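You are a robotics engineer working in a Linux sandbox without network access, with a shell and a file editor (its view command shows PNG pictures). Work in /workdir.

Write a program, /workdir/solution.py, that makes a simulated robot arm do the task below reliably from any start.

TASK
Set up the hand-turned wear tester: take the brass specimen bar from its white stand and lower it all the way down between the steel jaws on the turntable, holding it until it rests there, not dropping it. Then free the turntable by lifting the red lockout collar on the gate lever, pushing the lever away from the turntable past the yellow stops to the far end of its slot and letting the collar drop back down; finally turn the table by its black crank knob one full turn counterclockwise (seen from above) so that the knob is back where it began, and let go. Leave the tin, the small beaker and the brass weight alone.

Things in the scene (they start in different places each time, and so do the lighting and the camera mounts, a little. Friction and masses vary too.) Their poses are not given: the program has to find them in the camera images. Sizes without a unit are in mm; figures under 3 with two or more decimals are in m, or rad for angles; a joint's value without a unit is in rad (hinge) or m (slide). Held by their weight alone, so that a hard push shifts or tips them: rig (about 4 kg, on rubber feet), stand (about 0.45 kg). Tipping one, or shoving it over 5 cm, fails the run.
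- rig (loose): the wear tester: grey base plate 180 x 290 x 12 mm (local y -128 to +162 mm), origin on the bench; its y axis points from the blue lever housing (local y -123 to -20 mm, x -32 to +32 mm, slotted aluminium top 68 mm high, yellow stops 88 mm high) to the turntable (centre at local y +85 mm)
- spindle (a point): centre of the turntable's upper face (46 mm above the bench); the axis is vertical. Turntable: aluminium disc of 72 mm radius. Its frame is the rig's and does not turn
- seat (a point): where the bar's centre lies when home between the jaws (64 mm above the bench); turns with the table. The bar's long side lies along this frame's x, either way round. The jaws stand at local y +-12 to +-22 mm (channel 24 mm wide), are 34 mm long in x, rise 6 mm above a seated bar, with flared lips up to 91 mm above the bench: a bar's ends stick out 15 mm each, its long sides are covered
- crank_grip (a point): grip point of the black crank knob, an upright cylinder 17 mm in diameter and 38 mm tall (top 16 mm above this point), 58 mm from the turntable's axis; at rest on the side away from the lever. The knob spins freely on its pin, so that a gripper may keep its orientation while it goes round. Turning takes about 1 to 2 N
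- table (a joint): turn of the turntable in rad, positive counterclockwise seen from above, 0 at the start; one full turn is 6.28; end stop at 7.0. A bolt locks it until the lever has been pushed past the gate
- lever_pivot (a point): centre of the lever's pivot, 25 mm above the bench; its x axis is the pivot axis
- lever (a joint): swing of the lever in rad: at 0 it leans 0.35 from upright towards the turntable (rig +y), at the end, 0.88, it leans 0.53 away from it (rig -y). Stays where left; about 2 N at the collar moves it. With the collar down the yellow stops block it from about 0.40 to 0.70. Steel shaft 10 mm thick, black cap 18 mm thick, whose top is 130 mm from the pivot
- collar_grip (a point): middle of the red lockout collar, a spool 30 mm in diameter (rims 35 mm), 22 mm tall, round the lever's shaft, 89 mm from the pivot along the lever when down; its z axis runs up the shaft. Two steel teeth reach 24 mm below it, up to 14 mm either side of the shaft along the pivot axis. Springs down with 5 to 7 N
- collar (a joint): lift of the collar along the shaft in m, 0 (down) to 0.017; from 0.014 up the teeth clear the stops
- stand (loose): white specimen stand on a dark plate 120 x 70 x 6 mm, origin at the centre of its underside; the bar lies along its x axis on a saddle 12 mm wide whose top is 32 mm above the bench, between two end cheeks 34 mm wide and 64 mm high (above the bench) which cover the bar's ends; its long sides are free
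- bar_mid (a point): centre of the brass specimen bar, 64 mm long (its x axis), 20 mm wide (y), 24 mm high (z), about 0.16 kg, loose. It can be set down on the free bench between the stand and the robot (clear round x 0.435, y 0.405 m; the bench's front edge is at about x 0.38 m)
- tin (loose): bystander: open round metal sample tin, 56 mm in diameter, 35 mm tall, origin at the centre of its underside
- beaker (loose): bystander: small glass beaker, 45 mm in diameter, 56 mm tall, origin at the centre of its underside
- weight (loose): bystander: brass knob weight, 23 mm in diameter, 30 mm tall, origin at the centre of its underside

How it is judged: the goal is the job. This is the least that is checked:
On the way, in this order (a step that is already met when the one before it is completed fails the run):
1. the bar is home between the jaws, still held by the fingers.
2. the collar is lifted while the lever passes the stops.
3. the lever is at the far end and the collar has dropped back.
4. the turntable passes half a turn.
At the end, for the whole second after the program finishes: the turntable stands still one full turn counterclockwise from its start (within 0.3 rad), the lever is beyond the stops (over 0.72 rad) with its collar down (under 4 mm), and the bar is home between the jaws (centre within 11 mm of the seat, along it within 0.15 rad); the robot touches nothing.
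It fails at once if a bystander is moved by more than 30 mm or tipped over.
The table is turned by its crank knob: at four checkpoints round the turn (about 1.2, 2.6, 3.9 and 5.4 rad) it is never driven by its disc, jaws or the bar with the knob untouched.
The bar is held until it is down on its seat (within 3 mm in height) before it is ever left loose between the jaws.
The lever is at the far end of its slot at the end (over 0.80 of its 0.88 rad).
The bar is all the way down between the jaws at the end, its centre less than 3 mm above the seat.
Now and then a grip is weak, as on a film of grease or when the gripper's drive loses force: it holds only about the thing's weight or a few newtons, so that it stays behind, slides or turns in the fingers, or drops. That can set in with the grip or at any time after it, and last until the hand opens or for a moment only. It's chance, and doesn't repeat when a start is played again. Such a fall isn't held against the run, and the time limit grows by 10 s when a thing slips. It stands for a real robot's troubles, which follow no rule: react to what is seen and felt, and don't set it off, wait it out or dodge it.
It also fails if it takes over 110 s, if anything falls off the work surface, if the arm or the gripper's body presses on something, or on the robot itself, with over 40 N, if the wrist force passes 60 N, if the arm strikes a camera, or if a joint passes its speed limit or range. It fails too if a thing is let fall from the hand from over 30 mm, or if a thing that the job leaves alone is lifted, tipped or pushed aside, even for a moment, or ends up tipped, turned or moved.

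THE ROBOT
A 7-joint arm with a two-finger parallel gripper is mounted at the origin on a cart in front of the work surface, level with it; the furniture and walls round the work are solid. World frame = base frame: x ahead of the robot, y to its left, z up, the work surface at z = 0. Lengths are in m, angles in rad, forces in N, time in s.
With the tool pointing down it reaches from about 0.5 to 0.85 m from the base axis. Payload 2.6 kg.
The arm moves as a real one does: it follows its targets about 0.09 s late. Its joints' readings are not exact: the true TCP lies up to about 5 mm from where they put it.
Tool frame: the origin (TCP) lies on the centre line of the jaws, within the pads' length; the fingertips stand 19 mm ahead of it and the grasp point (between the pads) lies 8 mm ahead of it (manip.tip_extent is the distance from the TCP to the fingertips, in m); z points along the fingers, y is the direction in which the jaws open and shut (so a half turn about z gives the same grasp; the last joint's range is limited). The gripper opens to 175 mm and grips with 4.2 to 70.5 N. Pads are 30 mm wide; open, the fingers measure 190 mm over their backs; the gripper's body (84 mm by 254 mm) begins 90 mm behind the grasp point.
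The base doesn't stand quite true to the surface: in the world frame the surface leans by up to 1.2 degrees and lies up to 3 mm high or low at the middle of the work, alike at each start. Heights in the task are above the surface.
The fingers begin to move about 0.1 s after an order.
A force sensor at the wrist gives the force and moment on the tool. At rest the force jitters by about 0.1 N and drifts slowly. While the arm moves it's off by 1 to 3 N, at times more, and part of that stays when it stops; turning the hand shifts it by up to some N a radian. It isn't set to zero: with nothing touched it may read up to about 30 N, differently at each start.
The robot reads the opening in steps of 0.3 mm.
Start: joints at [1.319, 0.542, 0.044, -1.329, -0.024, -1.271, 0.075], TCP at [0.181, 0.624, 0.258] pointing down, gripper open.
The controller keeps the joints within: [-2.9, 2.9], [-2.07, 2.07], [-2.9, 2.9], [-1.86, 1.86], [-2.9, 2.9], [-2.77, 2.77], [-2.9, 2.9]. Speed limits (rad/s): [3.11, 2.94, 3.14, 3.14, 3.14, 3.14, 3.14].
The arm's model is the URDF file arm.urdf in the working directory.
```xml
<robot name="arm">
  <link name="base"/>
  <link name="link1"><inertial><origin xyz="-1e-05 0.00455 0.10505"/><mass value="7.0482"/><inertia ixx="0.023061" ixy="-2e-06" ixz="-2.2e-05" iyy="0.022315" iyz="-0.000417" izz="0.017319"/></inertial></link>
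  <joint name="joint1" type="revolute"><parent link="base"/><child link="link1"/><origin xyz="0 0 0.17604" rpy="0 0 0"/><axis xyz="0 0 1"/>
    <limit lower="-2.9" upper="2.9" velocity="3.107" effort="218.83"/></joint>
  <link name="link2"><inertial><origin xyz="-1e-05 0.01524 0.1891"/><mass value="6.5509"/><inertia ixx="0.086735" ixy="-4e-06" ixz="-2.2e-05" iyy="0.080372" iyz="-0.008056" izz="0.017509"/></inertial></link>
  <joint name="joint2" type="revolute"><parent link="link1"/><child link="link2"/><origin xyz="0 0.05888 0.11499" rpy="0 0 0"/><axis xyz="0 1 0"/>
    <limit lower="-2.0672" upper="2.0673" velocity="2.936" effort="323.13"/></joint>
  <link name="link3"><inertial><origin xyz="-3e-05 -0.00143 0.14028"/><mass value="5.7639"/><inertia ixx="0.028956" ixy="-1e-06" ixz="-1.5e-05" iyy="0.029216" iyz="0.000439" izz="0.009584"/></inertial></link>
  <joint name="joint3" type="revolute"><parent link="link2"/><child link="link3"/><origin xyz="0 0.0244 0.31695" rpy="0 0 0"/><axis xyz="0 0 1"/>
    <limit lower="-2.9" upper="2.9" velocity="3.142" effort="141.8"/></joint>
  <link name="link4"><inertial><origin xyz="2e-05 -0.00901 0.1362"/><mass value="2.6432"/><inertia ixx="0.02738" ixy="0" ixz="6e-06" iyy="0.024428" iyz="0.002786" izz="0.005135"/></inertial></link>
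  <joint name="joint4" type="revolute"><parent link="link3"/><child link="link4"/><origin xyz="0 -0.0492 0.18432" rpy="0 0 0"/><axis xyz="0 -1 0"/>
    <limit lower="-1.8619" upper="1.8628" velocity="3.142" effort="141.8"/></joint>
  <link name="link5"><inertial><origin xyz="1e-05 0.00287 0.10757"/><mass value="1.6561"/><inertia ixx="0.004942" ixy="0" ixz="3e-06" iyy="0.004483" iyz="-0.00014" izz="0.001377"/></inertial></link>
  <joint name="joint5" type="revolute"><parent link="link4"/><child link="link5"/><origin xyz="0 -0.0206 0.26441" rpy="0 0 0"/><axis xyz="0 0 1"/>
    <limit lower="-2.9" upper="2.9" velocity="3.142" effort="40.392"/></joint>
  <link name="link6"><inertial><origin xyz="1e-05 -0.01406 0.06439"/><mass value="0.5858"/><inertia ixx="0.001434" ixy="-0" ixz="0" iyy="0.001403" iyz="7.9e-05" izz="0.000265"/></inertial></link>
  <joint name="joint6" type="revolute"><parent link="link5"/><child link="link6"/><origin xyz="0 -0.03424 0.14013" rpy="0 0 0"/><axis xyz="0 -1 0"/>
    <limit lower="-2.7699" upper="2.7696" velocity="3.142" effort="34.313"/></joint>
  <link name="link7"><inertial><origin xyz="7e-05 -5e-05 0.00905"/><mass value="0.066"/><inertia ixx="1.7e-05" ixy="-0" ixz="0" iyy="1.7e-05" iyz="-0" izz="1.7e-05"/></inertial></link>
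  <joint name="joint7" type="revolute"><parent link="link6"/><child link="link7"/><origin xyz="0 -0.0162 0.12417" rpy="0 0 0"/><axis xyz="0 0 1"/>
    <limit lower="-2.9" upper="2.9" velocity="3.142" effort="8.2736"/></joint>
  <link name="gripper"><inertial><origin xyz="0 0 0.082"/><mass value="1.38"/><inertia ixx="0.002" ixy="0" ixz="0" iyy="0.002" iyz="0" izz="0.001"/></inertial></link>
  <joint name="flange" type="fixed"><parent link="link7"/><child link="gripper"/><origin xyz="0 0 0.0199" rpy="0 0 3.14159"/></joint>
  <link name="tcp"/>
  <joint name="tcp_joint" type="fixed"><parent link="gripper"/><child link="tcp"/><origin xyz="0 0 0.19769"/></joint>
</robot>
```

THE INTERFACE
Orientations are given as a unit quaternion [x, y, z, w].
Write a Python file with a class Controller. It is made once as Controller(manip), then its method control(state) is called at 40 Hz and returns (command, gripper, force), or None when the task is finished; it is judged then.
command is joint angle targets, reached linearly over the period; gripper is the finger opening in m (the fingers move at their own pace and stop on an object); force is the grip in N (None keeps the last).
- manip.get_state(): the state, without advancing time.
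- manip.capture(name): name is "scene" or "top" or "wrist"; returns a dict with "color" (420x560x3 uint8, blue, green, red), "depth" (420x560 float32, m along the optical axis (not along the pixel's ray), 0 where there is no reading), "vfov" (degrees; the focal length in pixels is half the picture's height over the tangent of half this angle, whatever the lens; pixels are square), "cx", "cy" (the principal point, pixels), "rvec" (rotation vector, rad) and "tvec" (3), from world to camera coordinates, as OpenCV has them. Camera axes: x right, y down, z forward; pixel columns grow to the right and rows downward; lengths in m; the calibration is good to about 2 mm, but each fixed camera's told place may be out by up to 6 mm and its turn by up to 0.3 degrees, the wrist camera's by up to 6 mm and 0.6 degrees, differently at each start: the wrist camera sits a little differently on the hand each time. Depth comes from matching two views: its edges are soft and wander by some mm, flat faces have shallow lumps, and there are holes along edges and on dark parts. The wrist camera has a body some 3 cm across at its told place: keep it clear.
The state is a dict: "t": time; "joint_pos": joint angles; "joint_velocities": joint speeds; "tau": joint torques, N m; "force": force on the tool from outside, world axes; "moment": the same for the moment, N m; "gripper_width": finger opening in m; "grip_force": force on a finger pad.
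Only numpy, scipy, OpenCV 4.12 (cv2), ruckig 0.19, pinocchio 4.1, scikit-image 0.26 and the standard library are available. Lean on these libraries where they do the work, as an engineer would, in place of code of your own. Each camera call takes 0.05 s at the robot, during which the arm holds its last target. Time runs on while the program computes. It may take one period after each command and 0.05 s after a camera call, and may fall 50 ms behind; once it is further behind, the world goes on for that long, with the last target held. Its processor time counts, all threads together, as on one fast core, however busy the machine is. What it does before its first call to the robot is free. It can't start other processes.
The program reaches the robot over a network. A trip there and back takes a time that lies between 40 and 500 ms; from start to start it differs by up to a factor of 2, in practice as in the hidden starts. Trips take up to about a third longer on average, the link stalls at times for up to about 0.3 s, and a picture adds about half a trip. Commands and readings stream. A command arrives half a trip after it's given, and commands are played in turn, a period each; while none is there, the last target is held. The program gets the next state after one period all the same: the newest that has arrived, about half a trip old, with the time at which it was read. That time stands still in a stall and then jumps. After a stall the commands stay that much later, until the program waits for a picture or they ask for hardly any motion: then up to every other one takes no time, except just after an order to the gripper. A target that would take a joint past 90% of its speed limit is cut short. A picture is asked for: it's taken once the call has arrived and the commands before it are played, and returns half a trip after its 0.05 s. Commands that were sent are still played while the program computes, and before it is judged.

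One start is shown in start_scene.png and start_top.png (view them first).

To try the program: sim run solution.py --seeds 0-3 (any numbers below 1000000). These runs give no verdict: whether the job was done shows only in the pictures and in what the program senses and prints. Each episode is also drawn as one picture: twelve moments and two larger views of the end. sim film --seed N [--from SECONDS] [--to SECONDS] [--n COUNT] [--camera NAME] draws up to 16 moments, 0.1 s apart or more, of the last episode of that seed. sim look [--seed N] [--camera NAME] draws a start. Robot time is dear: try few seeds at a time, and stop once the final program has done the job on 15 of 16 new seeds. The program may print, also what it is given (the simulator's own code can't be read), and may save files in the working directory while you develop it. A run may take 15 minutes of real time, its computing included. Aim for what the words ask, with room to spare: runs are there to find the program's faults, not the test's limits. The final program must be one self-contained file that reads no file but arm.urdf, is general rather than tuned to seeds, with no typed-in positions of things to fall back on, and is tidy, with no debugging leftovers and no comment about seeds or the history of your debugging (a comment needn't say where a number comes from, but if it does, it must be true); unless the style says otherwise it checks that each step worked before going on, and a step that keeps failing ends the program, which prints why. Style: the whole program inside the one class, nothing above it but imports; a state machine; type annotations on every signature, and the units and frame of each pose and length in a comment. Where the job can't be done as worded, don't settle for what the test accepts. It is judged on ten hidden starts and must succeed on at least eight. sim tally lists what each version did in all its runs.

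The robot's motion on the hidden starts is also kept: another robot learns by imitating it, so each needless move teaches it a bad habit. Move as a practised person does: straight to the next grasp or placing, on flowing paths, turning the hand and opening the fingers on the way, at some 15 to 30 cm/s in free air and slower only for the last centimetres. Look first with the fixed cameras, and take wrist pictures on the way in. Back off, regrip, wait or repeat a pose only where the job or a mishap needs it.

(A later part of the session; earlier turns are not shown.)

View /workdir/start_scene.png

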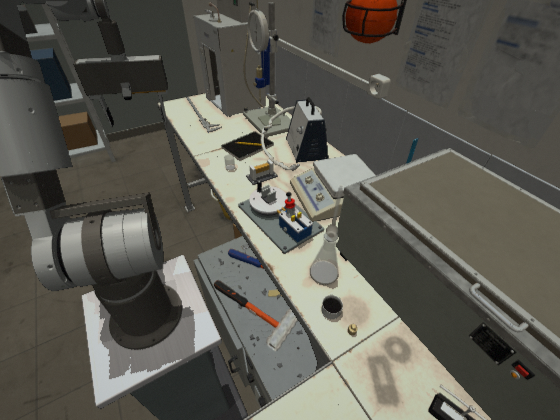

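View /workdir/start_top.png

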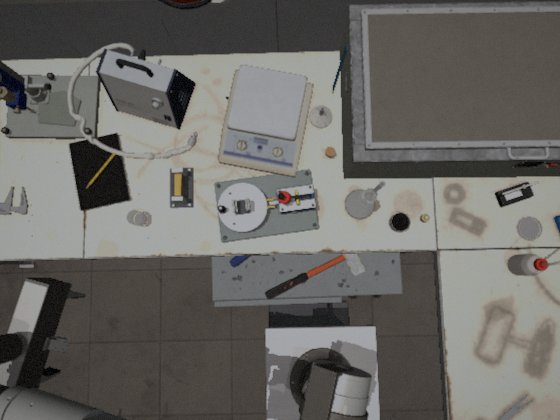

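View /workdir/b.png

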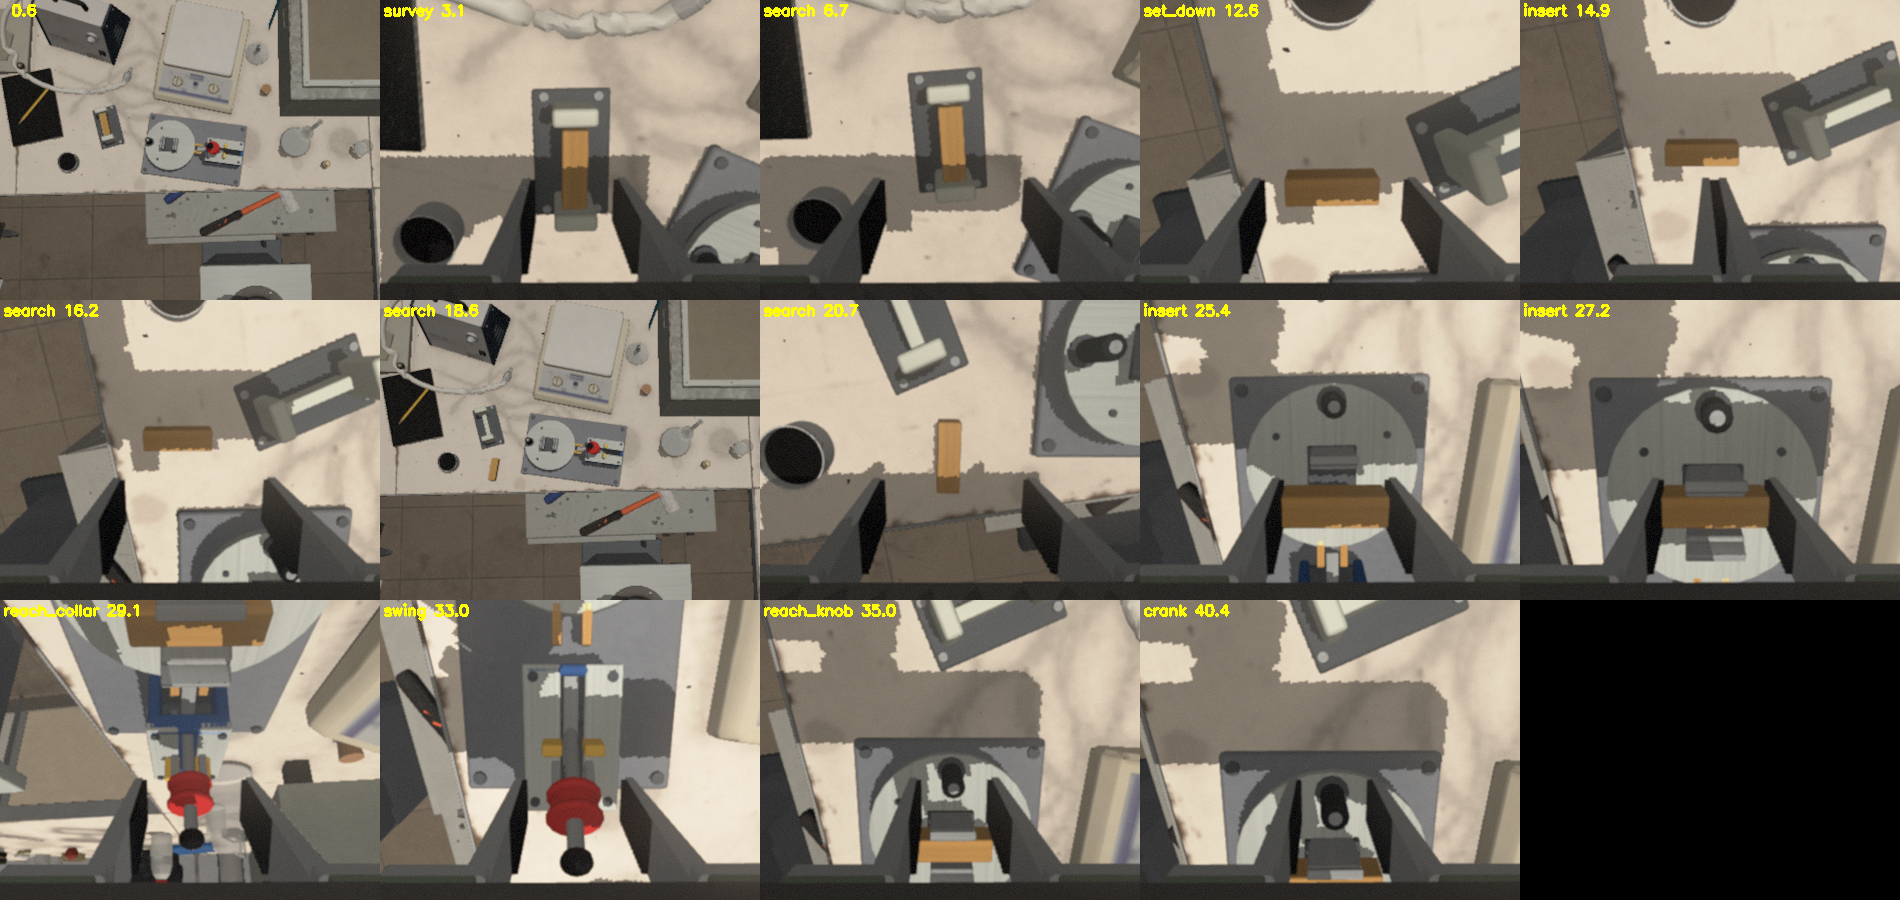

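```bash
cd /workdir; cat > rp.py <<'E'
import pickle,glob,sys,numpy as np,cv2
from solution import Controller
from scipy import ndimage
np.set_printoptions(precision=2,suppress=True,linewidth=170)
class Mn:
    tip_extent=.019
    def capture(s,n): return s.p[2]
    def get_state(s): return s.p[3]
def views(f):
    log,pics=pickle.load(open(f,'rb')); m=Mn(); c=Controller(m)
    for p in pics:
        m.p=p; c.camera_fix,c.camera_mount=p[4:6]; l=min(log,key=lambda l:abs(l['st']['t']-p[3]['t'])); c.rig=l['rig'].copy(); c.pivot=l['pivot'].copy(); c.pose=l['pose']; c.joints=l['q']
        yield c,c.look(p[1]),p
if __name__=='__main__':
  for c,v,p in views('d/run_a_13081.pkl'):
    b,g,r=np.moveaxis(v.colour,-1,0); m=(b<.7*np.minimum(r,g*1.1))&(v.height>.005)&(r>.1)&(g>.45*r)
    L,n=ndimage.label(ndimage.binary_opening(m)); k=np.bincount(L.ravel()); k[0]=0
    for l in np.argsort(-k)[:2]:
        B=L==l; f=c.upper_face(v.points[B&(v.height>.01)]) if k[l]>50 else None
        print(p[0],round(p[3]['t'],1),k[l],np.percentile((g/r)[B],[5,50,95]),np.percentile((b/np.minimum(r,g*1.1))[B],[5,50,95]),f and (f[0][:3,2],np.array(f[1:])*1e3),c.white)
E
python rp.py 2>/dev/null
```

```text
 0.6 170 [0.81 0.83 0.86] [0.55 0.58 0.65] (array([-0.22,  0.7 ,  0.68]), array([59.72, 18.95])) [157. 172. 183.]
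 0.6 165 [0.8  0.85 0.88] [0.39 0.44 0.62] (array([0.24, 0.2 , 0.95]), array([111.43,  14.84])) [157. 172. 183.]
survey 3.1 2007 [0.83 0.84 0.87] [0.41 0.45 0.59] (array([-0.23, -0.31,  0.92]), array([116.18,   5.91])) [164. 184. 200.]
survey 3.1 2002 [0.8  0.82 0.85] [0.58 0.62 0.66] (array([ 0.  , -0.01,  1.  ]), array([62.13, 18.06])) [164. 184. 200.]
search 6.7 1755 [0.8  0.82 0.85] [0.6  0.62 0.67] (array([ 0.  , -0.01,  1.  ]), array([62.23, 17.42])) [165. 185. 201.]
search 6.7 1753 [0.82 0.84 0.88] [0.4  0.45 0.58] (array([0.04, 0.04, 1.  ]), array([116.84,   6.46])) [165. 185. 201.]
set_down 12.6 2898 [0.79 0.82 0.85] [0.59 0.64 0.69] (array([0.01, 0.01, 1.  ]), array([61.46, 18.81])) [186. 209. 224.]
set_down 12.6 12 [0.81 0.84 0.87] [0.64 0.68 0.7 ] None [186. 209. 224.]
insert 14.9 1457 [0.8  0.83 0.86] [0.61 0.66 0.69] (array([ 0.01, -0.  ,  1.  ]), array([60.13, 18.2 ])) [181. 203. 219.]
insert 14.9 0 [0.94 1.   1.08] [nan nan nan] None [181. 203. 219.]
search 16.2 711 [0.81 0.83 0.85] [0.64 0.67 0.7 ] (array([ 0.01, -0.02,  1.  ]), array([43.21, 18.29])) [185. 208. 223.]
search 16.2 13 [0.81 0.82 0.84] [0.64 0.66 0.69] None [185. 208. 223.]
search 18.6 172 [0.81 0.85 0.9 ] [0.37 0.43 0.62] (array([0.25, 0.2 , 0.95]), array([110.07,  16.39])) [157. 172. 183.]
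search 18.6 154 [0.8  0.83 0.86] [0.56 0.59 0.65] (array([-0.06, -0.64,  0.77]), array([52.03, 11.33])) [157. 172. 183.]
search 20.7 1497 [0.8  0.82 0.84] [0.61 0.64 0.68] (array([ 0.  , -0.01,  1.  ]), array([61.38, 17.32])) [176. 198. 214.]
search 20.7 0 [nan nan nan] [nan nan nan] None [176. 198. 214.]
insert 25.4 4197 [0.79 0.82 0.85] [0.57 0.62 0.67] (array([0.  , 0.01, 1.  ]), array([63.29, 18.61])) [175. 196. 212.]
insert 25.4 171 [0.79 0.81 0.84] [0.58 0.6  0.68] (array([ 0.02, -0.01,  1.  ]), array([22.54,  4.75])) [175. 196. 212.]
insert 27.2 3653 [0.79 0.82 0.85] [0.56 0.61 0.67] (array([-0.  , -0.01,  1.  ]), array([63.45, 19.22])) [167. 187. 203.]
insert 27.2 22 [0.8  0.84 0.86] [0.57 0.62 0.69] None [167. 187. 203.]
reach_collar 29.1 1451 [0.8  0.81 0.85] [0.61 0.63 0.69] (array([ 0.02, -0.02,  1.  ]), array([32.45, 14.3 ])) [182. 204. 219.]
reach_collar 29.1 1164 [0.81 0.83 0.85] [0.63 0.66 0.69] (array([0.19, 0.78, 0.59]), array([11.96,  7.3 ])) [182. 204. 219.]
swing 33.0 354 [0.83 0.85 0.88] [0.48 0.51 0.62] (array([0.05, 0.16, 0.99]), array([11.84,  6.2 ])) [184. 206. 221.]
swing 33.0 348 [0.83 0.84 0.89] [0.46 0.49 0.64] (array([-0.01,  0.04,  1.  ]), array([11.09,  6.29])) [184. 206. 221.]
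reach_knob 35.0 1792 [0.79 0.81 0.84] [0.57 0.59 0.65] (array([ 0.  , -0.02,  1.  ]), array([56.09, 19.71])) [160. 179. 194.]
reach_knob 35.0 0 [nan nan nan] [nan nan nan] None [160. 179. 194.]
crank 40.4 876 [0.79 0.81 0.85] [0.54 0.6  0.67] (array([-0.04, -0.76,  0.65]), array([58.04, 11.52])) [158. 177. 192.]
crank 40.4 0 [nan nan nan] [nan nan nan] None [158. 177. 192.]
```

```bash
cd /workdir; python - <<'E'
s=open('solution.py').read()
def R(a,b):
    global s
    assert s.count(a)==1,(a,s.count(a)); s=s.replace(a,b)
def B(a,b,new):
    global s
    i=s.index(a); j=s.index(b,i); s=s[:i]+new+s[j:]
R('''        survey -> sight -> grasp -> set_down -> sight -> grasp -> insert
               -> reach_collar -> swing -> reach_knob -> crank -> leave
''','''        survey -> sight -> grasp -> set_down -> sight -> grasp -> carry -> insert
               -> sight_collar -> grip_collar -> swing -> grip_knob -> crank -> leave
''')
R("MAX_VISITS = 6 ","MAX_VISITS = 8 ")
R("TIME_LIMIT = 105.0","TIME_LIMIT = 100.0")
B("    # Speeds (m/s), grips","    def __init__",'''    FAST, NEAR, GENTLE = 0.28, 0.12, 0.028  # m/s: in free air, near things, touching down
    TURN_RATE = 2.0  # rad/s
    ACCELERATION = 0.9  # m/s^2
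    YIELD_RATE = 1.5e-4  # m/s per N at which the hand gives way while cranking
    BAR_FORCE, COLLAR_FORCE, KNOB_FORCE = 16.0, 15.0, 7.0  # N, grips
    SIDE_OPENING, END_OPENING, COLLAR_OPENING, KNOB_OPENING = 0.042, 0.082, 0.056, 0.038  # m
    ROLL_LEAN = 0.6  # rad either side of upright, to roll a bar that lies on its wide side

''')
R('''        self.grip = self.BAR_GRIP  # N, last order
        self.held_width = 0.0  # m, opening at which the fingers met the thing held
        self.force_zero = np.zeros(3)  # N, world: reading at the last picture
''','''        self.grip = self.BAR_FORCE  # N, last order
        self.holding = False
        self.narrowest = 0.0  # m, opening below which the thing held is gone
        self.force_zero = np.zeros(3)  # N, world: reading at the last picture with an empty hand
''')
R('''        self.camera_fix = np.eye(4)  #''','''        self.camera_mount = np.eye(4)  # frame of the told wrist camera in the grasp frame
        self.camera_fix = np.eye(4)  #''')
R('''self.set_down, self.insert,
            self.reach_collar, self.swing, self.reach_knob, self.crank''','''self.set_down, self.carry, self.insert,
            self.sight_collar, self.grip_collar, self.swing, self.grip_knob, self.crank''')
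B("    def survey(self)","    # ------------------------------------------------------------------ where to put",'''    def survey(self) -> State:
        """Finds the rig and the bar from above and calibrates the wrist camera."""
        self.joints = np.array(self.state["joint_pos"])
        hand = self.hand_frame(self.joints)
        self.pose = self.home = np.r_[hand[:3, 3], self.heading(hand), 0.0, self.joints[2]]
        yield self.command()
        view = self.look("top")
        if not self.find_rig(view):
            return self.report("survey", "the rig is not to be seen")
        bar = self.find_bar(view)
        if bar is None:
            return self.report("survey", "the bar is not to be seen")
        near = np.linalg.norm(view.points[..., :2] - self.rig[:2, 3], axis=-1) < 0.38
        self.clutter = view.points[near & (view.height > 0.009)]
        self.calibrate_camera()
        self.choose_swivel()
        self.aim_at(bar.frame)
        return "sight"

    def sight(self) -> State:
        """Goes to just above the bar, looks at it and chooses a grip."""
        yield from self.glide([(self.sight_pose, self.FAST, 0.0)], self.sight_opening)
        view = self.look("wrist")
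        bar = self.find_bar(view)
        if bar is None:
            return self.report("search", "the bar is not under the hand")
        if self.visits["sight"] == 1:
            shift = bar.frame[:3, 3] - self.bar[:3, 3]  # m, world: the top camera's error
            shift[2] = self.bench_z(self.rig[:2, 3]) - self.rig[2, 3]
            self.rig[:3, 3] += shift
            self.clutter += shift
        if not self.choose_grip(view, bar):
            return self.report("search", "there is no room for the fingers at the bar")
        return "grasp"

    def search(self) -> State:
        """Finds a lost bar: first under the hand, then from above with the arm drawn back."""
        self.surely_upright = self.holding = False
        above = self.raised(self.pose, 0.13)
        above[4] = 0.0
        legs = [(self.raised(self.pose, 0.11), self.FAST, 0.02), (above, self.FAST, 0.0)]
        yield from self.glide(legs, self.END_OPENING, 0.3)
        yield from self.await_opening(self.END_OPENING - 0.003)
        view = self.look("wrist")
        bar = self.find_bar(view)
        if bar is not None and self.choose_grip(view, bar):
            return "grasp"
        if bar is None:
            yield from self.glide([(self.raised(self.pose, 0.17), self.FAST, 0.03), (self.home, self.FAST, 0.0)])
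            bar = self.find_bar(self.look("top"))
        if bar is None:
            return self.report("search", "the bar is nowhere to be seen")
        self.aim_at(bar.frame)
        return "sight"

    def grasp(self) -> State:
        """Closes the fingers on the bar with the chosen grip."""
        goal = self.plan.pose
        legs = [(goal, self.NEAR, 0.0)]
        aside = np.linalg.norm((goal - self.pose)[:2]) + 0.05 * np.abs(goal - self.pose)[3:5].sum()  # m
        if aside > 0.015:
            legs.insert(0, (self.raised(self.backed(goal, 0.05), self.height(self.pose)), self.FAST, 0.005))
        elif self.pose[2] > goal[2] + 0.05:
            legs.insert(0, (self.backed(goal, 0.02), self.FAST, 0.012))
        if not (yield from self.glide(legs, self.plan.opening, guard=self.bumped)):
            return self.report("search", "the fingers met something on the way to the bar")
        self.bar_in_hand = np.linalg.inv(self.frame(goal)) @ self.bar
        if not (yield from self.close(self.BAR_FORCE, *self.plan.widths)):
            yield from self.release(self.plan.opening)
            self.sight_pose, self.sight_opening = self.pose, self.opening
            return self.report("sight", "the grip on the bar is not firm")
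        self.surely_upright = self.plan.ready
        if not self.plan.ready:
            return "set_down"
        return "insert" if self.is_home(self.bar) else "carry"

    def set_down(self) -> State:
        """Stands the bar on the free bench."""
        goal = self.choose_set_down()
        rise = self.height(goal) + self.clear_height(goal)  # height of the grasp point on the way
        legs = [(self.raised(self.pose, rise), self.FAST, 0.012), (self.raised(goal, rise), self.FAST, 0.035),
                (self.shifted(goal, -0.0007), None, 0.0)]
        arrived = yield from self.glide(legs, guard=self.carry_fault)
        if self.emptied():
            return self.report("search", "the bar slipped out on the way to the bench")
        if not arrived and self.pose[2] > goal[2] + 0.025:
            yield from self.glide([(self.shifted(self.pose, 0.02), self.NEAR, 0.0)])
            yield from self.hold(0.3)
            return self.report("set_down", "the bar met something on the way to the bench")
        yield from self.release(self.END_OPENING)
        self.bar = self.frame(self.pose) @ self.bar_in_hand
        self.sight_pose, self.sight_opening = self.shifted(self.pose, 0.025), self.END_OPENING
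        self.sight_pose[3:5] = self.hand_yaw(self.heading(self.bar) + np.pi / 2), 0.0
        return "sight"

    def carry(self) -> State:
        """Carries the bar over the jaws and looks at them and at how it sits in the fingers."""
        hover = self.shifted(self.seat_pose(), self.LIP_TOP + 0.015 + self.BAR_HALF[2] - self.SEAT[2])
        in_the_open = np.linalg.norm(self.pose[:2] - self.FREE_SPOT) < 0.03
        legs = [(self.raised(self.pose, self.height(hover)), self.FAST, 0.07 if in_the_open else 0.01),
                (hover, self.FAST, 0.0)]
        arrived = yield from self.glide(legs, guard=self.emptied)
        view = self.look("wrist") if arrived else None
        if self.emptied() or view is None:
            return self.report("search", "the bar slipped out on the way to the jaws")
        if not self.fit_rig(view):
            return self.report("carry", "the turntable is not to be seen")
        bar = self.find_bar(view)
        if bar is None:
            return self.report("set_down", "the bar is not to be seen in the fingers")
        self.bar_in_hand = np.linalg.inv(view.hand) @ bar.frame
        if abs(self.roll_in_hand()) > 0.45:
            return self.report("set_down", "the bar has turned in the fingers")
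        return "insert"

    def insert(self) -> State:
        """Lowers the bar onto its seat and lets go once it is seen there."""
        goal = self.seat_pose()
        if self.pose[2] > goal[2] + 0.01:
            legs = [(self.raised(goal, self.height(self.pose) - 0.006), self.NEAR, 0.006),
                    (self.shifted(goal, -0.0007), None, 0.0)]
            arrived = yield from self.glide(legs, guard=self.carry_fault)
            if self.emptied():
                return self.report("search", "the bar slipped out over the jaws")
            if not arrived and self.pose[2] > goal[2] + 0.02:
                return self.report("carry", "the bar caught on the jaws")
        yield from self.hold(0.1)
        bar = self.find_bar(self.look("wrist"))
        if self.emptied():
            return self.report("search", "the bar slipped out over the jaws")
        if bar is None or not self.is_home(bar.frame):
            return self.report("carry", "the bar did not go all the way down")
        yield from self.release(self.END_OPENING)
        return "sight_collar"

    def sight_collar(self) -> State:
        """Leans the hand in towards the collar and looks at it."""
        untouched = self.visits["grip_collar"] == 0
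        if untouched:
            self.pivot = self.apply(self.rig, self.PIVOT)
        standoff = self.backed(self.collar_pose(self.lever, self.lift), 0.035)
        legs = [(self.raised(self.pose, 0.105), self.FAST, 0.03), (standoff, self.FAST, 0.0)]
        yield from self.glide(legs, self.COLLAR_OPENING, 0.5)
        if not self.fit_collar(self.look("wrist"), untouched):
            return self.report("sight_collar", "the collar is not to be seen")
        return "grip_knob" if self.lever_home() else "grip_collar"

    def grip_collar(self) -> State:
        """Closes the fingers on the collar's rims."""
        goal = self.collar_pose(self.lever, self.lift)
        if not (yield from self.glide([(goal, self.NEAR, 0.0)], guard=self.bumped)):
            return self.report("sight_collar", "the fingers met something on the way to the collar")
        if not (yield from self.close(self.COLLAR_FORCE + 1.5 * self.visits["swing"], 0.028, 0.038)):
            yield from self.release(self.COLLAR_OPENING)
            seen = self.fit_collar(self.look("wrist"), False)
            return self.report("grip_collar" if seen else "sight_collar", "the grip on the collar is not firm")
        return "swing"

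    def swing(self) -> State:
        """Lifts the collar, swings the lever to the far end, lets the collar down and looks."""
        top = self.COLLAR_TRAVEL + 0.0005 if self.lever < self.PAST_STOPS else self.lift  # m
        arc = (self.COLLAR_RADIUS + top) * abs(self.LEVER_END - self.lever)  # m
        path = self.blend(np.array([self.lever, self.lift]), [
            (np.array([self.lever, top]), self.profile(top - self.lift, 0.05), 0.1),
            (np.array([self.LEVER_END, top]), self.profile(arc, 0.08), 0.03),
            (np.array([self.LEVER_END, 0.001]), self.profile(top, 0.08), 0.0)])
        poses = np.array([self.collar_pose(angle, lift) for angle, lift in path])
        yield from self.follow(poses, guard=self.lever_fault)
        self.lever, self.lift = self.LEVER_END - self.pose[4], 0.0
        yield from self.release(self.COLLAR_OPENING)
        view = self.look("wrist")
        self.follow_rig(view)
        if not self.fit_collar(view, False):
            return self.report("sight_collar", "the collar is not between the fingers")
        if not self.lever_home():
            return self.report("grip_collar", f"the lever stopped at {self.lever:.2f} rad")
        return "grip_knob"

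    def grip_knob(self) -> State:
        """Looks at the crank knob on the way in and grips it, fingers along the way it goes."""
        hover = self.shifted(self.knob_approach(), 0.04)
        over_table = np.linalg.norm(self.pose[:2] - self.rig[:2, 3]) < 0.1
        legs = [(self.raised(self.pose, self.height(hover) + 0.005), self.FAST, 0.003 if over_table else 0.02),
                (hover, self.FAST, 0.0)]
        yield from self.glide(legs, self.KNOB_OPENING, 0.6)
        view = self.look("wrist")
        if not (self.fit_rig(view) and self.fit_knob(view)):
            return self.report("grip_knob", "the knob is not to be seen")
        if self.table_home():
            return "leave"
        goal = self.knob_approach()
        legs = [(goal, self.NEAR, 0.0)]
        if np.linalg.norm((goal - self.pose)[:2]) > 0.005 or abs(goal[3] - self.pose[3]) > 0.15:
            legs.insert(0, (self.shifted(goal, 0.04), self.FAST, 0.002))
        if not (yield from self.glide(legs, guard=self.bumped)):
            return self.report("grip_knob", "the fingers met something on the way to the knob")
        if not (yield from self.close(self.KNOB_FORCE, 0.0135, 0.020)):
            yield from self.release(self.KNOB_OPENING)
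            return self.report("grip_knob", "the grip on the knob is not firm")
        return "crank"

    def crank(self) -> State:
        """Takes the knob round to one full turn, lets go and looks where it stands."""
        rest = 2 * np.pi - self.table  # rad
        angles = self.table + rest * self.profile(abs(rest) * self.CRANK_RADIUS, self.NEAR, 0.4)
        poses = np.array([self.knob_pose(angle, self.pose[3]) for angle in angles])
        played = yield from self.follow(poses, guard=self.crank_fault, give_way=True)
        self.table = angles[min(played, len(angles) - 1)]
        yield from self.release(self.KNOB_OPENING - 0.006)  # narrow, to stay clear of the jaws
        if not self.fit_knob(self.look("wrist")):
            return self.report("grip_knob", "the knob is not between the fingers")
        if not self.table_home():
            return self.report("grip_knob", f"the table stopped at {self.table:.2f} rad")
        return "leave"

    def leave(self) -> State:
        """Lifts the hand clear of the rig."""
        yield from self.glide([(self.raised(self.pose, 0.13), self.FAST, 0.0)])
        yield from self.hold(0.1)
        return "done"

    # ------------------------------------------------------------------ checks

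    def felt(self) -> np.ndarray:
        """Force on the hand (N, world)."""
        return self.state["force"] - self.force_zero

    def bumped(self) -> bool:
        return bool(np.linalg.norm(self.felt()) > 10.0)

    def emptied(self) -> bool:
        return bool(self.state["gripper_width"] < self.narrowest)

    def firm(self) -> bool:
        return bool(self.state["grip_force"] > 0.7 * self.grip)

    def carry_fault(self) -> bool:
        return self.emptied() or self.bumped()

    def lever_fault(self) -> bool:
        """Whether the collar is lost or the lever is blocked."""
        onwards = self.shaft(self.LEVER_END - self.pose[4] + np.pi / 2)  # unit vector, world
        blocked = -self.felt() @ onwards > 10.0 or np.linalg.norm(self.felt()) > 22.0
        return self.emptied() or not self.firm() or bool(blocked)

    def crank_fault(self) -> bool:
        return self.emptied() or bool(np.linalg.norm(self.felt()) > 20.0)

    def is_home(self, bar: np.ndarray) -> bool:
        """Whether a bar (frame, world) rests on its seat."""
        local = np.linalg.inv(self.rig) @ bar
        off = np.abs(local[:3, 3] - self.SEAT)  # m, rig
        return bool(np.all(off < [0.006, 0.005, 0.0018]) and abs(local[0, 0]) > 0.99)

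    def lever_home(self) -> bool:
        return bool(self.lever > self.LEVER_END - 0.04 and self.lift < 0.005)

    def table_home(self) -> bool:
        return bool(abs(self.table - 2 * np.pi) < 0.1)

''')
R('''    LEVER_END = 0.88  # rad
''','''    PAST_STOPS = 0.75  # rad, lever angle from which the collar need not be lifted
    LEVER_END = 0.88  # rad
''')
R('''        self.pivot = np.zeros(3)''','''        self.sight_opening = 0.0  # m, for that look
        self.pivot = np.zeros(3)''')
B("    def aim_at(","    def choose_swivel",'''    def aim_at(self, bar: np.ndarray) -> None:
        """Sets how to look at a bar (frame, world): ready for its ends if it is on the bench, else its sides."""
        self.bar = bar
        ends = self.height(bar[:3, 3]) < 0.02
        yaw = self.hand_yaw(self.heading(bar) + ends * np.pi / 2)
        self.sight_pose = self.raised(np.r_[bar[:3, 3] + [0.0, 0.0, 0.06], yaw, 0.0, self.swivel], 0.11)
        self.sight_opening = self.END_OPENING if ends else self.SIDE_OPENING

''')
R('''        for self.swivel in np.arange(-0.8, -1.65, -0.1):
            if all''','''        for swivel in np.arange(-1.1, -1.85, -0.1):
            self.swivel = swivel
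            if all''')
B("        half = self.BAR_HALF[2 if bar","    def has_room",'''        thickness, breadth = 2 * self.BAR_HALF[[2, 1] if bar.upright else [1, 2]]  # m, as it lies
        level = abs(along[2]) < 0.15
        # An option: by the ends?, lean off the upper face (rad), shift along the bar (m),
        # fingertips above its underside (m), opening (m).
        options = []
        if level and not bar.upright:
            options += product([True], [self.ROLL_LEAN, -self.ROLL_LEAN], [0.0], [0.003], [self.END_OPENING, 0.073])
        if level:
            options += product([True], [0.0], [0.0], [0.004, 0.009], [self.END_OPENING, 0.073])
        options += product([False], [0.0], [0.0, 0.008, -0.008, 0.016, -0.016], [0.004, 0.009, 0.013],
                           [self.SIDE_OPENING, breadth + 0.009])
        for ends, lean, shift, above, opening in options:
            yaw = self.hand_yaw(self.heading(bar.frame) + ends * np.pi / 2)
            tilt = np.arctan2(normal[:2] @ [np.cos(yaw), np.sin(yaw)], normal[2])  # rad
            depth = (thickness / 2 - above - self.PAD_HALF * abs(np.sin(lean))) / np.cos(lean)  # m, tips past centre
            pose = self.backed(np.r_[centre + shift * along, yaw, tilt + lean, self.swivel], self.tips - depth)
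            width = 2 * self.BAR_HALF[0] if ends else breadth
            if self.has_room(pose, obstacles, width, opening) and self.reachable(pose, 0.02):
                if self.bar[:3, 2] @ self.frame(pose)[:3, 2] > 0:  # the bar's z is to point back up the fingers
                    self.bar = self.bar @ np.diag([1.0, -1.0, -1.0, 1.0])
                self.plan = SimpleNamespace(pose=pose, opening=opening, ends=ends, ready=ends and bar.upright,
                                            rolls=lean != 0.0, widths=(0.0605, 0.068) if ends else (0.017, 0.028))
                return True
        return False

''')
B("    def roll_in_hand","    def pose_placing",'''    def roll_in_hand(self) -> float:
        """The hand's lean (rad) at which the held bar would lie level; on its proper face if held by its ends."""
        along, up = self.bar_in_hand[:3, 0], self.bar_in_hand[:3, 2]
        return float(-np.arctan2(up[0], -up[2]) if self.plan.ends else -np.arctan(along[2] / along[0]))

''')
B("    def choose_set_down","    def shaft",'''    def choose_set_down(self) -> np.ndarray:
        """The pose that has the held bar on the free bench, with room round it for the fingers to turn.

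        The bar is laid as it will lie in the jaws. One that is being rolled over is let go past its balance.
        """
        spots = self.FREE_SPOT + list(product([0.0, -0.007, -0.014], np.linspace(-0.028, 0.028, 9)))  # m, world
        room = KDTree(self.clutter[:, :2]).query(spots)[0]  # m
        spots = spots[np.argsort(np.linalg.norm(spots - self.FREE_SPOT, axis=1) + 4 * np.maximum(0.07 - room, 0.0))]
        level = (self.roll_in_hand() + np.pi / 4) % (np.pi / 2) - np.pi / 4  # rad, lean that has a face level
        rolled = np.clip(self.roll_in_hand(), -self.ROLL_LEAN, self.ROLL_LEAN)  # rad
        options = product([0.0, 0.4, -0.4, 0.8, -0.8], spots) if self.plan.rolls else []
        for turn, spot in options:
            pose = self.pose_on_bench(spot, turn, rolled)
            if self.has_room(pose, self.clutter, 0.0, self.END_OPENING) and self.reachable(pose, 0.02):
                return pose
        return self.pose_on_bench(spots[0], 0.0, level)

    def pose_on_bench(self, spot: np.ndarray, turn: float, lean: float) -> np.ndarray:
        """The pose, with a lean (rad), that rests the held bar at a spot (m, world), turned (rad) from the rig's x."""
        yaw = self.hand_yaw(self.heading(self.rig) + self.plan.ends * np.pi / 2 + turn)
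        pose = self.pose_placing(np.r_[spot, self.bench_z(spot)], yaw, lean)
        return self.shifted(pose, np.abs((self.frame(pose) @ self.bar_in_hand)[2, :3]) @ self.BAR_HALF)

    def clear_height(self, goal: np.ndarray) -> float:
        """The height (m) at which the bar's underside clears everything on the straight way to a pose."""
        way = (goal - self.pose)[:2]
        offsets = self.clutter[:, :2] - self.pose[:2]
        foot = np.clip(offsets @ way / (way @ way + 1e-9), 0.0, 1.0)[:, None] * way
        under = self.clutter[np.linalg.norm(offsets - foot, axis=1) < 0.055]
        return float(np.max(under[:, 2] - self.bench_z(under[:, :2]), initial=0.01)) + 0.02

''')
B("    def is_home(self, bar: np.ndarray) -> bool:\n        \"\"\"Whether a bar (frame, world) rests on its seat.\"\"\"\n        local = np.linalg.inv(self.rig) @ bar\n        off = np.abs(local[:3, 3] - self.SEAT)\n","    # ------------------------------------------------------------------ what is seen",'''    def knob_approach(self) -> np.ndarray:
        """The pose that takes the knob where it stands, with neither finger between it and the jaws."""
        return self.knob_pose(self.table, self.hand_yaw(self.heading(self.rig) + np.pi / 2 + self.table))

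''')
R('''        self.force_zero = np.array(self.state["force"])
''','''        if not self.holding:
            self.force_zero = np.array(self.state["force"])
''')
B("        brass = ((blue","        labels, _ =",'''        brass = ((blue < 0.39 * (red + green)) & (green > 0.6 * red) & (green < 1.3 * red) & (red > 0.1)
                 & (view.height > 0.008) & (view.height < 0.2))
''')
R('''            points = view.points[blob & (view.height > 0.01)]
            if len(points) < 40:
                continue
''','''            points = view.points[blob]
''')
R("np.bincount(labels.ravel()) > 50)[1:]","np.bincount(labels.ravel()) > (300 if view.close else 50))[1:]")
R('''    def find_bar(self''','''    def follow_rig(self, view: SimpleNamespace) -> None:
        """Moves the rig's frame and the pivot if the view shows that the rig has been pushed."""
        before, pivot = self.rig, self.apply(self.rig, self.PIVOT)
        shift = self.apply(self.rig, self.PIVOT) - pivot if self.fit_rig(view) else np.zeros(3)  # m, world
        if np.linalg.norm(shift) > 0.003:
            self.pivot = self.pivot + shift
        else:
            self.rig = before

    def find_bar(self''')
B("    def close(self","    def profile",'''    def close(self, grip: float, narrowest: float, widest: float) -> Action:
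        """Grips with a force (N); true if the fingers stop firmly at an opening between the limits (m).

        The fingers are sent only a little past the thing, so that they do not snap shut if it slips out.
        """
        self.opening, self.grip, self.narrowest, self.holding = narrowest - 0.003, grip, narrowest, True
        touching = 0  # periods
        for _ in range(round(1.5 / self.PERIOD)):
            yield self.command()
            met = self.state["gripper_width"] < widest
            touching += met
            if self.emptied() or (met and self.firm()) or touching > 16:
                break
        return met and self.firm() and not self.emptied()

    def release(self, opening: float) -> Action:
        """Opens to a width (m) and waits until the fingers are seen to have let go."""
        self.opening, self.holding = opening, False
        yield from self.await_opening(min(opening - 0.002, max(self.state["gripper_width"], self.narrowest) + 0.005))

    def await_opening(self, width: float) -> Action:
        """Waits until the fingers have opened to a width (m)."""
        for _ in range(round(1.5 / self.PERIOD)):
            yield self.command()
            if self.state["gripper_width"] > width:
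                break

''')
R("acceleration: float = 0.9","acceleration: float = ACCELERATION")
R('''    def blend(''','''    def landing(self, length: float) -> np.ndarray:
        """Progress from 0 to 1, one value per period, for lowering the bar by a length (m).

        It is gentle from where the fingertips would meet the bar, had it just fallen out,
        so that the hand can stop in time although the news comes late.
        """
        left, speed, steps = length, 0.0, [0.0]  # m, m/s, m per period
        while left > 0.0:
            limit = np.clip((left - 0.021) / 0.2, self.GENTLE, self.FAST)
            speed = min(speed + self.ACCELERATION * self.PERIOD, limit)
            steps.append(speed * self.PERIOD)
            left -= steps[-1]
        progress = np.cumsum(np.convolve(steps[1:] or [1.0], np.ones(4)))
        return progress / progress[-1]

    def blend(''')
B("    def glide(","    def move_to",'''    def glide(self, legs: list[tuple[np.ndarray, Optional[float], float]], opening: Optional[float] = None,
              opening_delay: float = 0.0, guard: Optional[Callable[[], bool]] = None) -> Action:
        """Flows through legs of (pose, speed in m/s or None for a landing, rounding of the next corner in m).

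        The fingers go to the opening (m) after the delay (s). False if the guard stopped the move.
        """
        timed, start = [], self.pose
        for goal, speed, rounding in legs:
            distance, turn = np.linalg.norm((goal - start)[:3]), np.linalg.norm((goal - start)[3:])  # m, rad
            length = max(distance, turn * self.FAST / self.TURN_RATE, 1e-4)  # m
            progress = self.landing(length) if speed is None else self.profile(length, speed)
            timed.append((goal, progress, rounding / length))
            start = goal
        poses = self.blend(self.pose, timed)
        delay = min(round(opening_delay / self.PERIOD), len(poses) - 1)  # periods
        played = yield from self.follow(poses[:delay], guard)
        if played == delay:
            self.opening = self.opening if opening is None else opening
            played += yield from self.follow(poses[delay:], guard)
        return played == len(poses)

    def follow(self, poses: np.ndarray, guard: Optional[Callable[[], bool]] = None, give_way: bool = False) -> Action:
        """Plays one pose per period and returns how many it played; brakes when the guard fires."""
        given, read_at = np.zeros(6), self.state["t"]  # pose offset, s
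        for played, pose in enumerate(poses):
            if guard is not None and guard():
                step = pose + given - self.pose
                for share in (0.7, 0.4, 0.15):
                    yield self.move_to(self.pose + share * step)
                return played
            if give_way and self.state["t"] > read_at:
                read_at = self.state["t"]
                given[:3] = np.clip(given[:3] + self.YIELD_RATE * self.PERIOD * self.felt(), -0.004, 0.004)
            yield self.move_to(pose + given)
        return len(poses)

''')
R("from scipy.spatial.transform","from scipy.spatial import KDTree\nfrom scipy.spatial.transform")
R('''        """The height (m) of a pose's grasp point."""''','''        """The height (m) of a pose's grasp point, or of a point (m, world)."""''')
open('solution.py','w').write(s)
E
cat > v.py <<'E'
from rp import *
for f in sorted(glob.glob('d/run_a*.pkl')):
  for c,v,p in views(f):
    b=c.find_bar(v); print(p[0],round(p[3]['t'],1),b and np.array(b.size)*1e3)
    if p[0] in('swing','reach_collar'):
        r=c.apply(c.rig,c.PIVOT); print('   fit',c.fit_rig(v),(c.apply(c.rig,c.PIVOT)-r)*1e3)
E
python v.py; sh mk.sh b; sim run dev.py --seeds 2-5
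```

```text
 0.6 [62.3  23.32]
survey 3.1 [62.18 18.06]
search 6.7 [62.34 17.52]
set_down 12.6 [61.8  18.92]
insert 14.9 [60.72 18.41]
search 16.2 [60.41 18.09]
search 18.6 [62.61 20.3 ]
search 20.7 [62.04 17.4 ]
insert 25.4 [63.57 18.64]
insert 27.2 [63.61 19.42]
reach_collar 29.1 [62.23 19.76]
   fit True [-1.55  0.84 -1.34]
swing 33.0 None
   fit True [-1.43 -0.86  0.02]
reach_knob 35.0 [56.05 20.66]
crank 40.4 None
 0.6 [64.4  24.27]
survey 3.1 [63.12 17.92]
set_down 8.6 [62.17 18.99]
insert 11.7 [63.42 19.21]
insert 13.4 [63.7  19.18]
reach_collar 15.2 [62.5  20.15]
   fit True [-2.16  1.43 -1.75]
swing 19.1 None
   fit True [-1.5  -0.72  0.5 ]
reach_knob 21.1 [52.03 19.53]
crank 26.9 None
seed 2: ran (28.08 s, 0.55 s of it while the program computed)
  peaks (forces smoothed over 0.04 s; joint_speed as a share of its limit): {'wrist_N': 17.76, 'joint_speed': 0.62}
  printed:
    ID b_3031
     seated [-0.  -0.4 63.8]
     collar True 0.127 0.0 [-1.  -0.1 -0.9]
     collar True 0.883 1.7 [-0.6  0.1  0. ]
     knob True 0.004
     knob True 6.295
    done at 26.6 s
     survey@0.0 sight@0.0 grasp@2.7 set_down@4.2 sight@7.1 grasp@8.3 carry@9.4 insert@11.0 sight_collar@13.5 grip_collar@14.6 swing@15.9 grip_knob@18.3 crank@21.7 leave@25.5 end@26.6
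seed 3: ran (29.33 s, 0.65 s of it while the program computed)
  peaks (forces smoothed over 0.04 s; joint_speed as a share of its limit): {'wrist_N': 14.05, 'joint_speed': 0.63}
  printed:
    ID b_40000
     seated [-0.2 -0.3 64.1]
     collar True 0.055 0.0 [-1.2 -0.2 -0.4]
     collar True 0.865 1.1 [-0.7 -0.   0. ]
     knob True 0.01
     knob True 6.275
    done at 27.8 s
     survey@0.0 sight@0.0 grasp@2.8 set_down@4.4 sight@7.3 grasp@8.5 carry@9.8 insert@11.7 sight_collar@14.6 grip_collar@15.7 swing@17.1 grip_knob@19.6 crank@22.9 leave@26.7 end@27.8
seed 4: ran (29.61 s, 0.62 s of it while the program computed)
  peaks (forces smoothed over 0.04 s; joint_speed as a share of its limit): {'wrist_N': 15.24, 'joint_speed': 0.62}
  printed:
    ID b_100008
     seated [-0.1 -0.3 63.6]
     collar True 0.063 0.0 [-0.8 -0.2 -1. ]
     collar True 0.881 1.2 [ 0.5 -0.1  0. ]
     knob True 0.015
     knob True 6.295
    done at 28.1 s
     survey@0.0 sight@0.0 grasp@2.8 set_down@4.6 sight@7.7 grasp@8.9 carry@10.4 insert@11.9 sight_collar@14.7 grip_collar@15.8 swing@17.3 grip_knob@19.7 crank@23.1 leave@27.0 end@28.1
seed 5: ran (28.14 s, 0.45 s of it while the program computed)
  peaks (forces smoothed over 0.04 s; joint_speed as a share of its limit): {'wrist_N': 12.41, 'joint_speed': 0.62}
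  printed:
    ID b_20101
     seated [-0.  -0.6 63.9]
     collar True 0.118 0.0 [-0.7 -0.2 -1.2]
     collar True 0.881 1.7 [-0.1  0.   0. ]
     knob True 0.003
     knob True 6.292
    done at 26.7 s
     survey@0.0 sight@0.0 grasp@2.6 set_down@4.1 sight@7.1 grasp@8.3 carry@9.5 insert@11.2 sight_collar@13.8 grip_collar@14.9 swing@16.3 grip_knob@18.6 crank@21.8 leave@25.6 end@26.7
seed 2 drawn, picture: /workdir/pics/film_14_2.png
seed 3 drawn, picture: /workdir/pics/film_14_3.png
seed 4 drawn, picture: /workdir/pics/film_14_4.png
seed 5 drawn, picture: /workdir/pics/film_14_5.png
4 run
```

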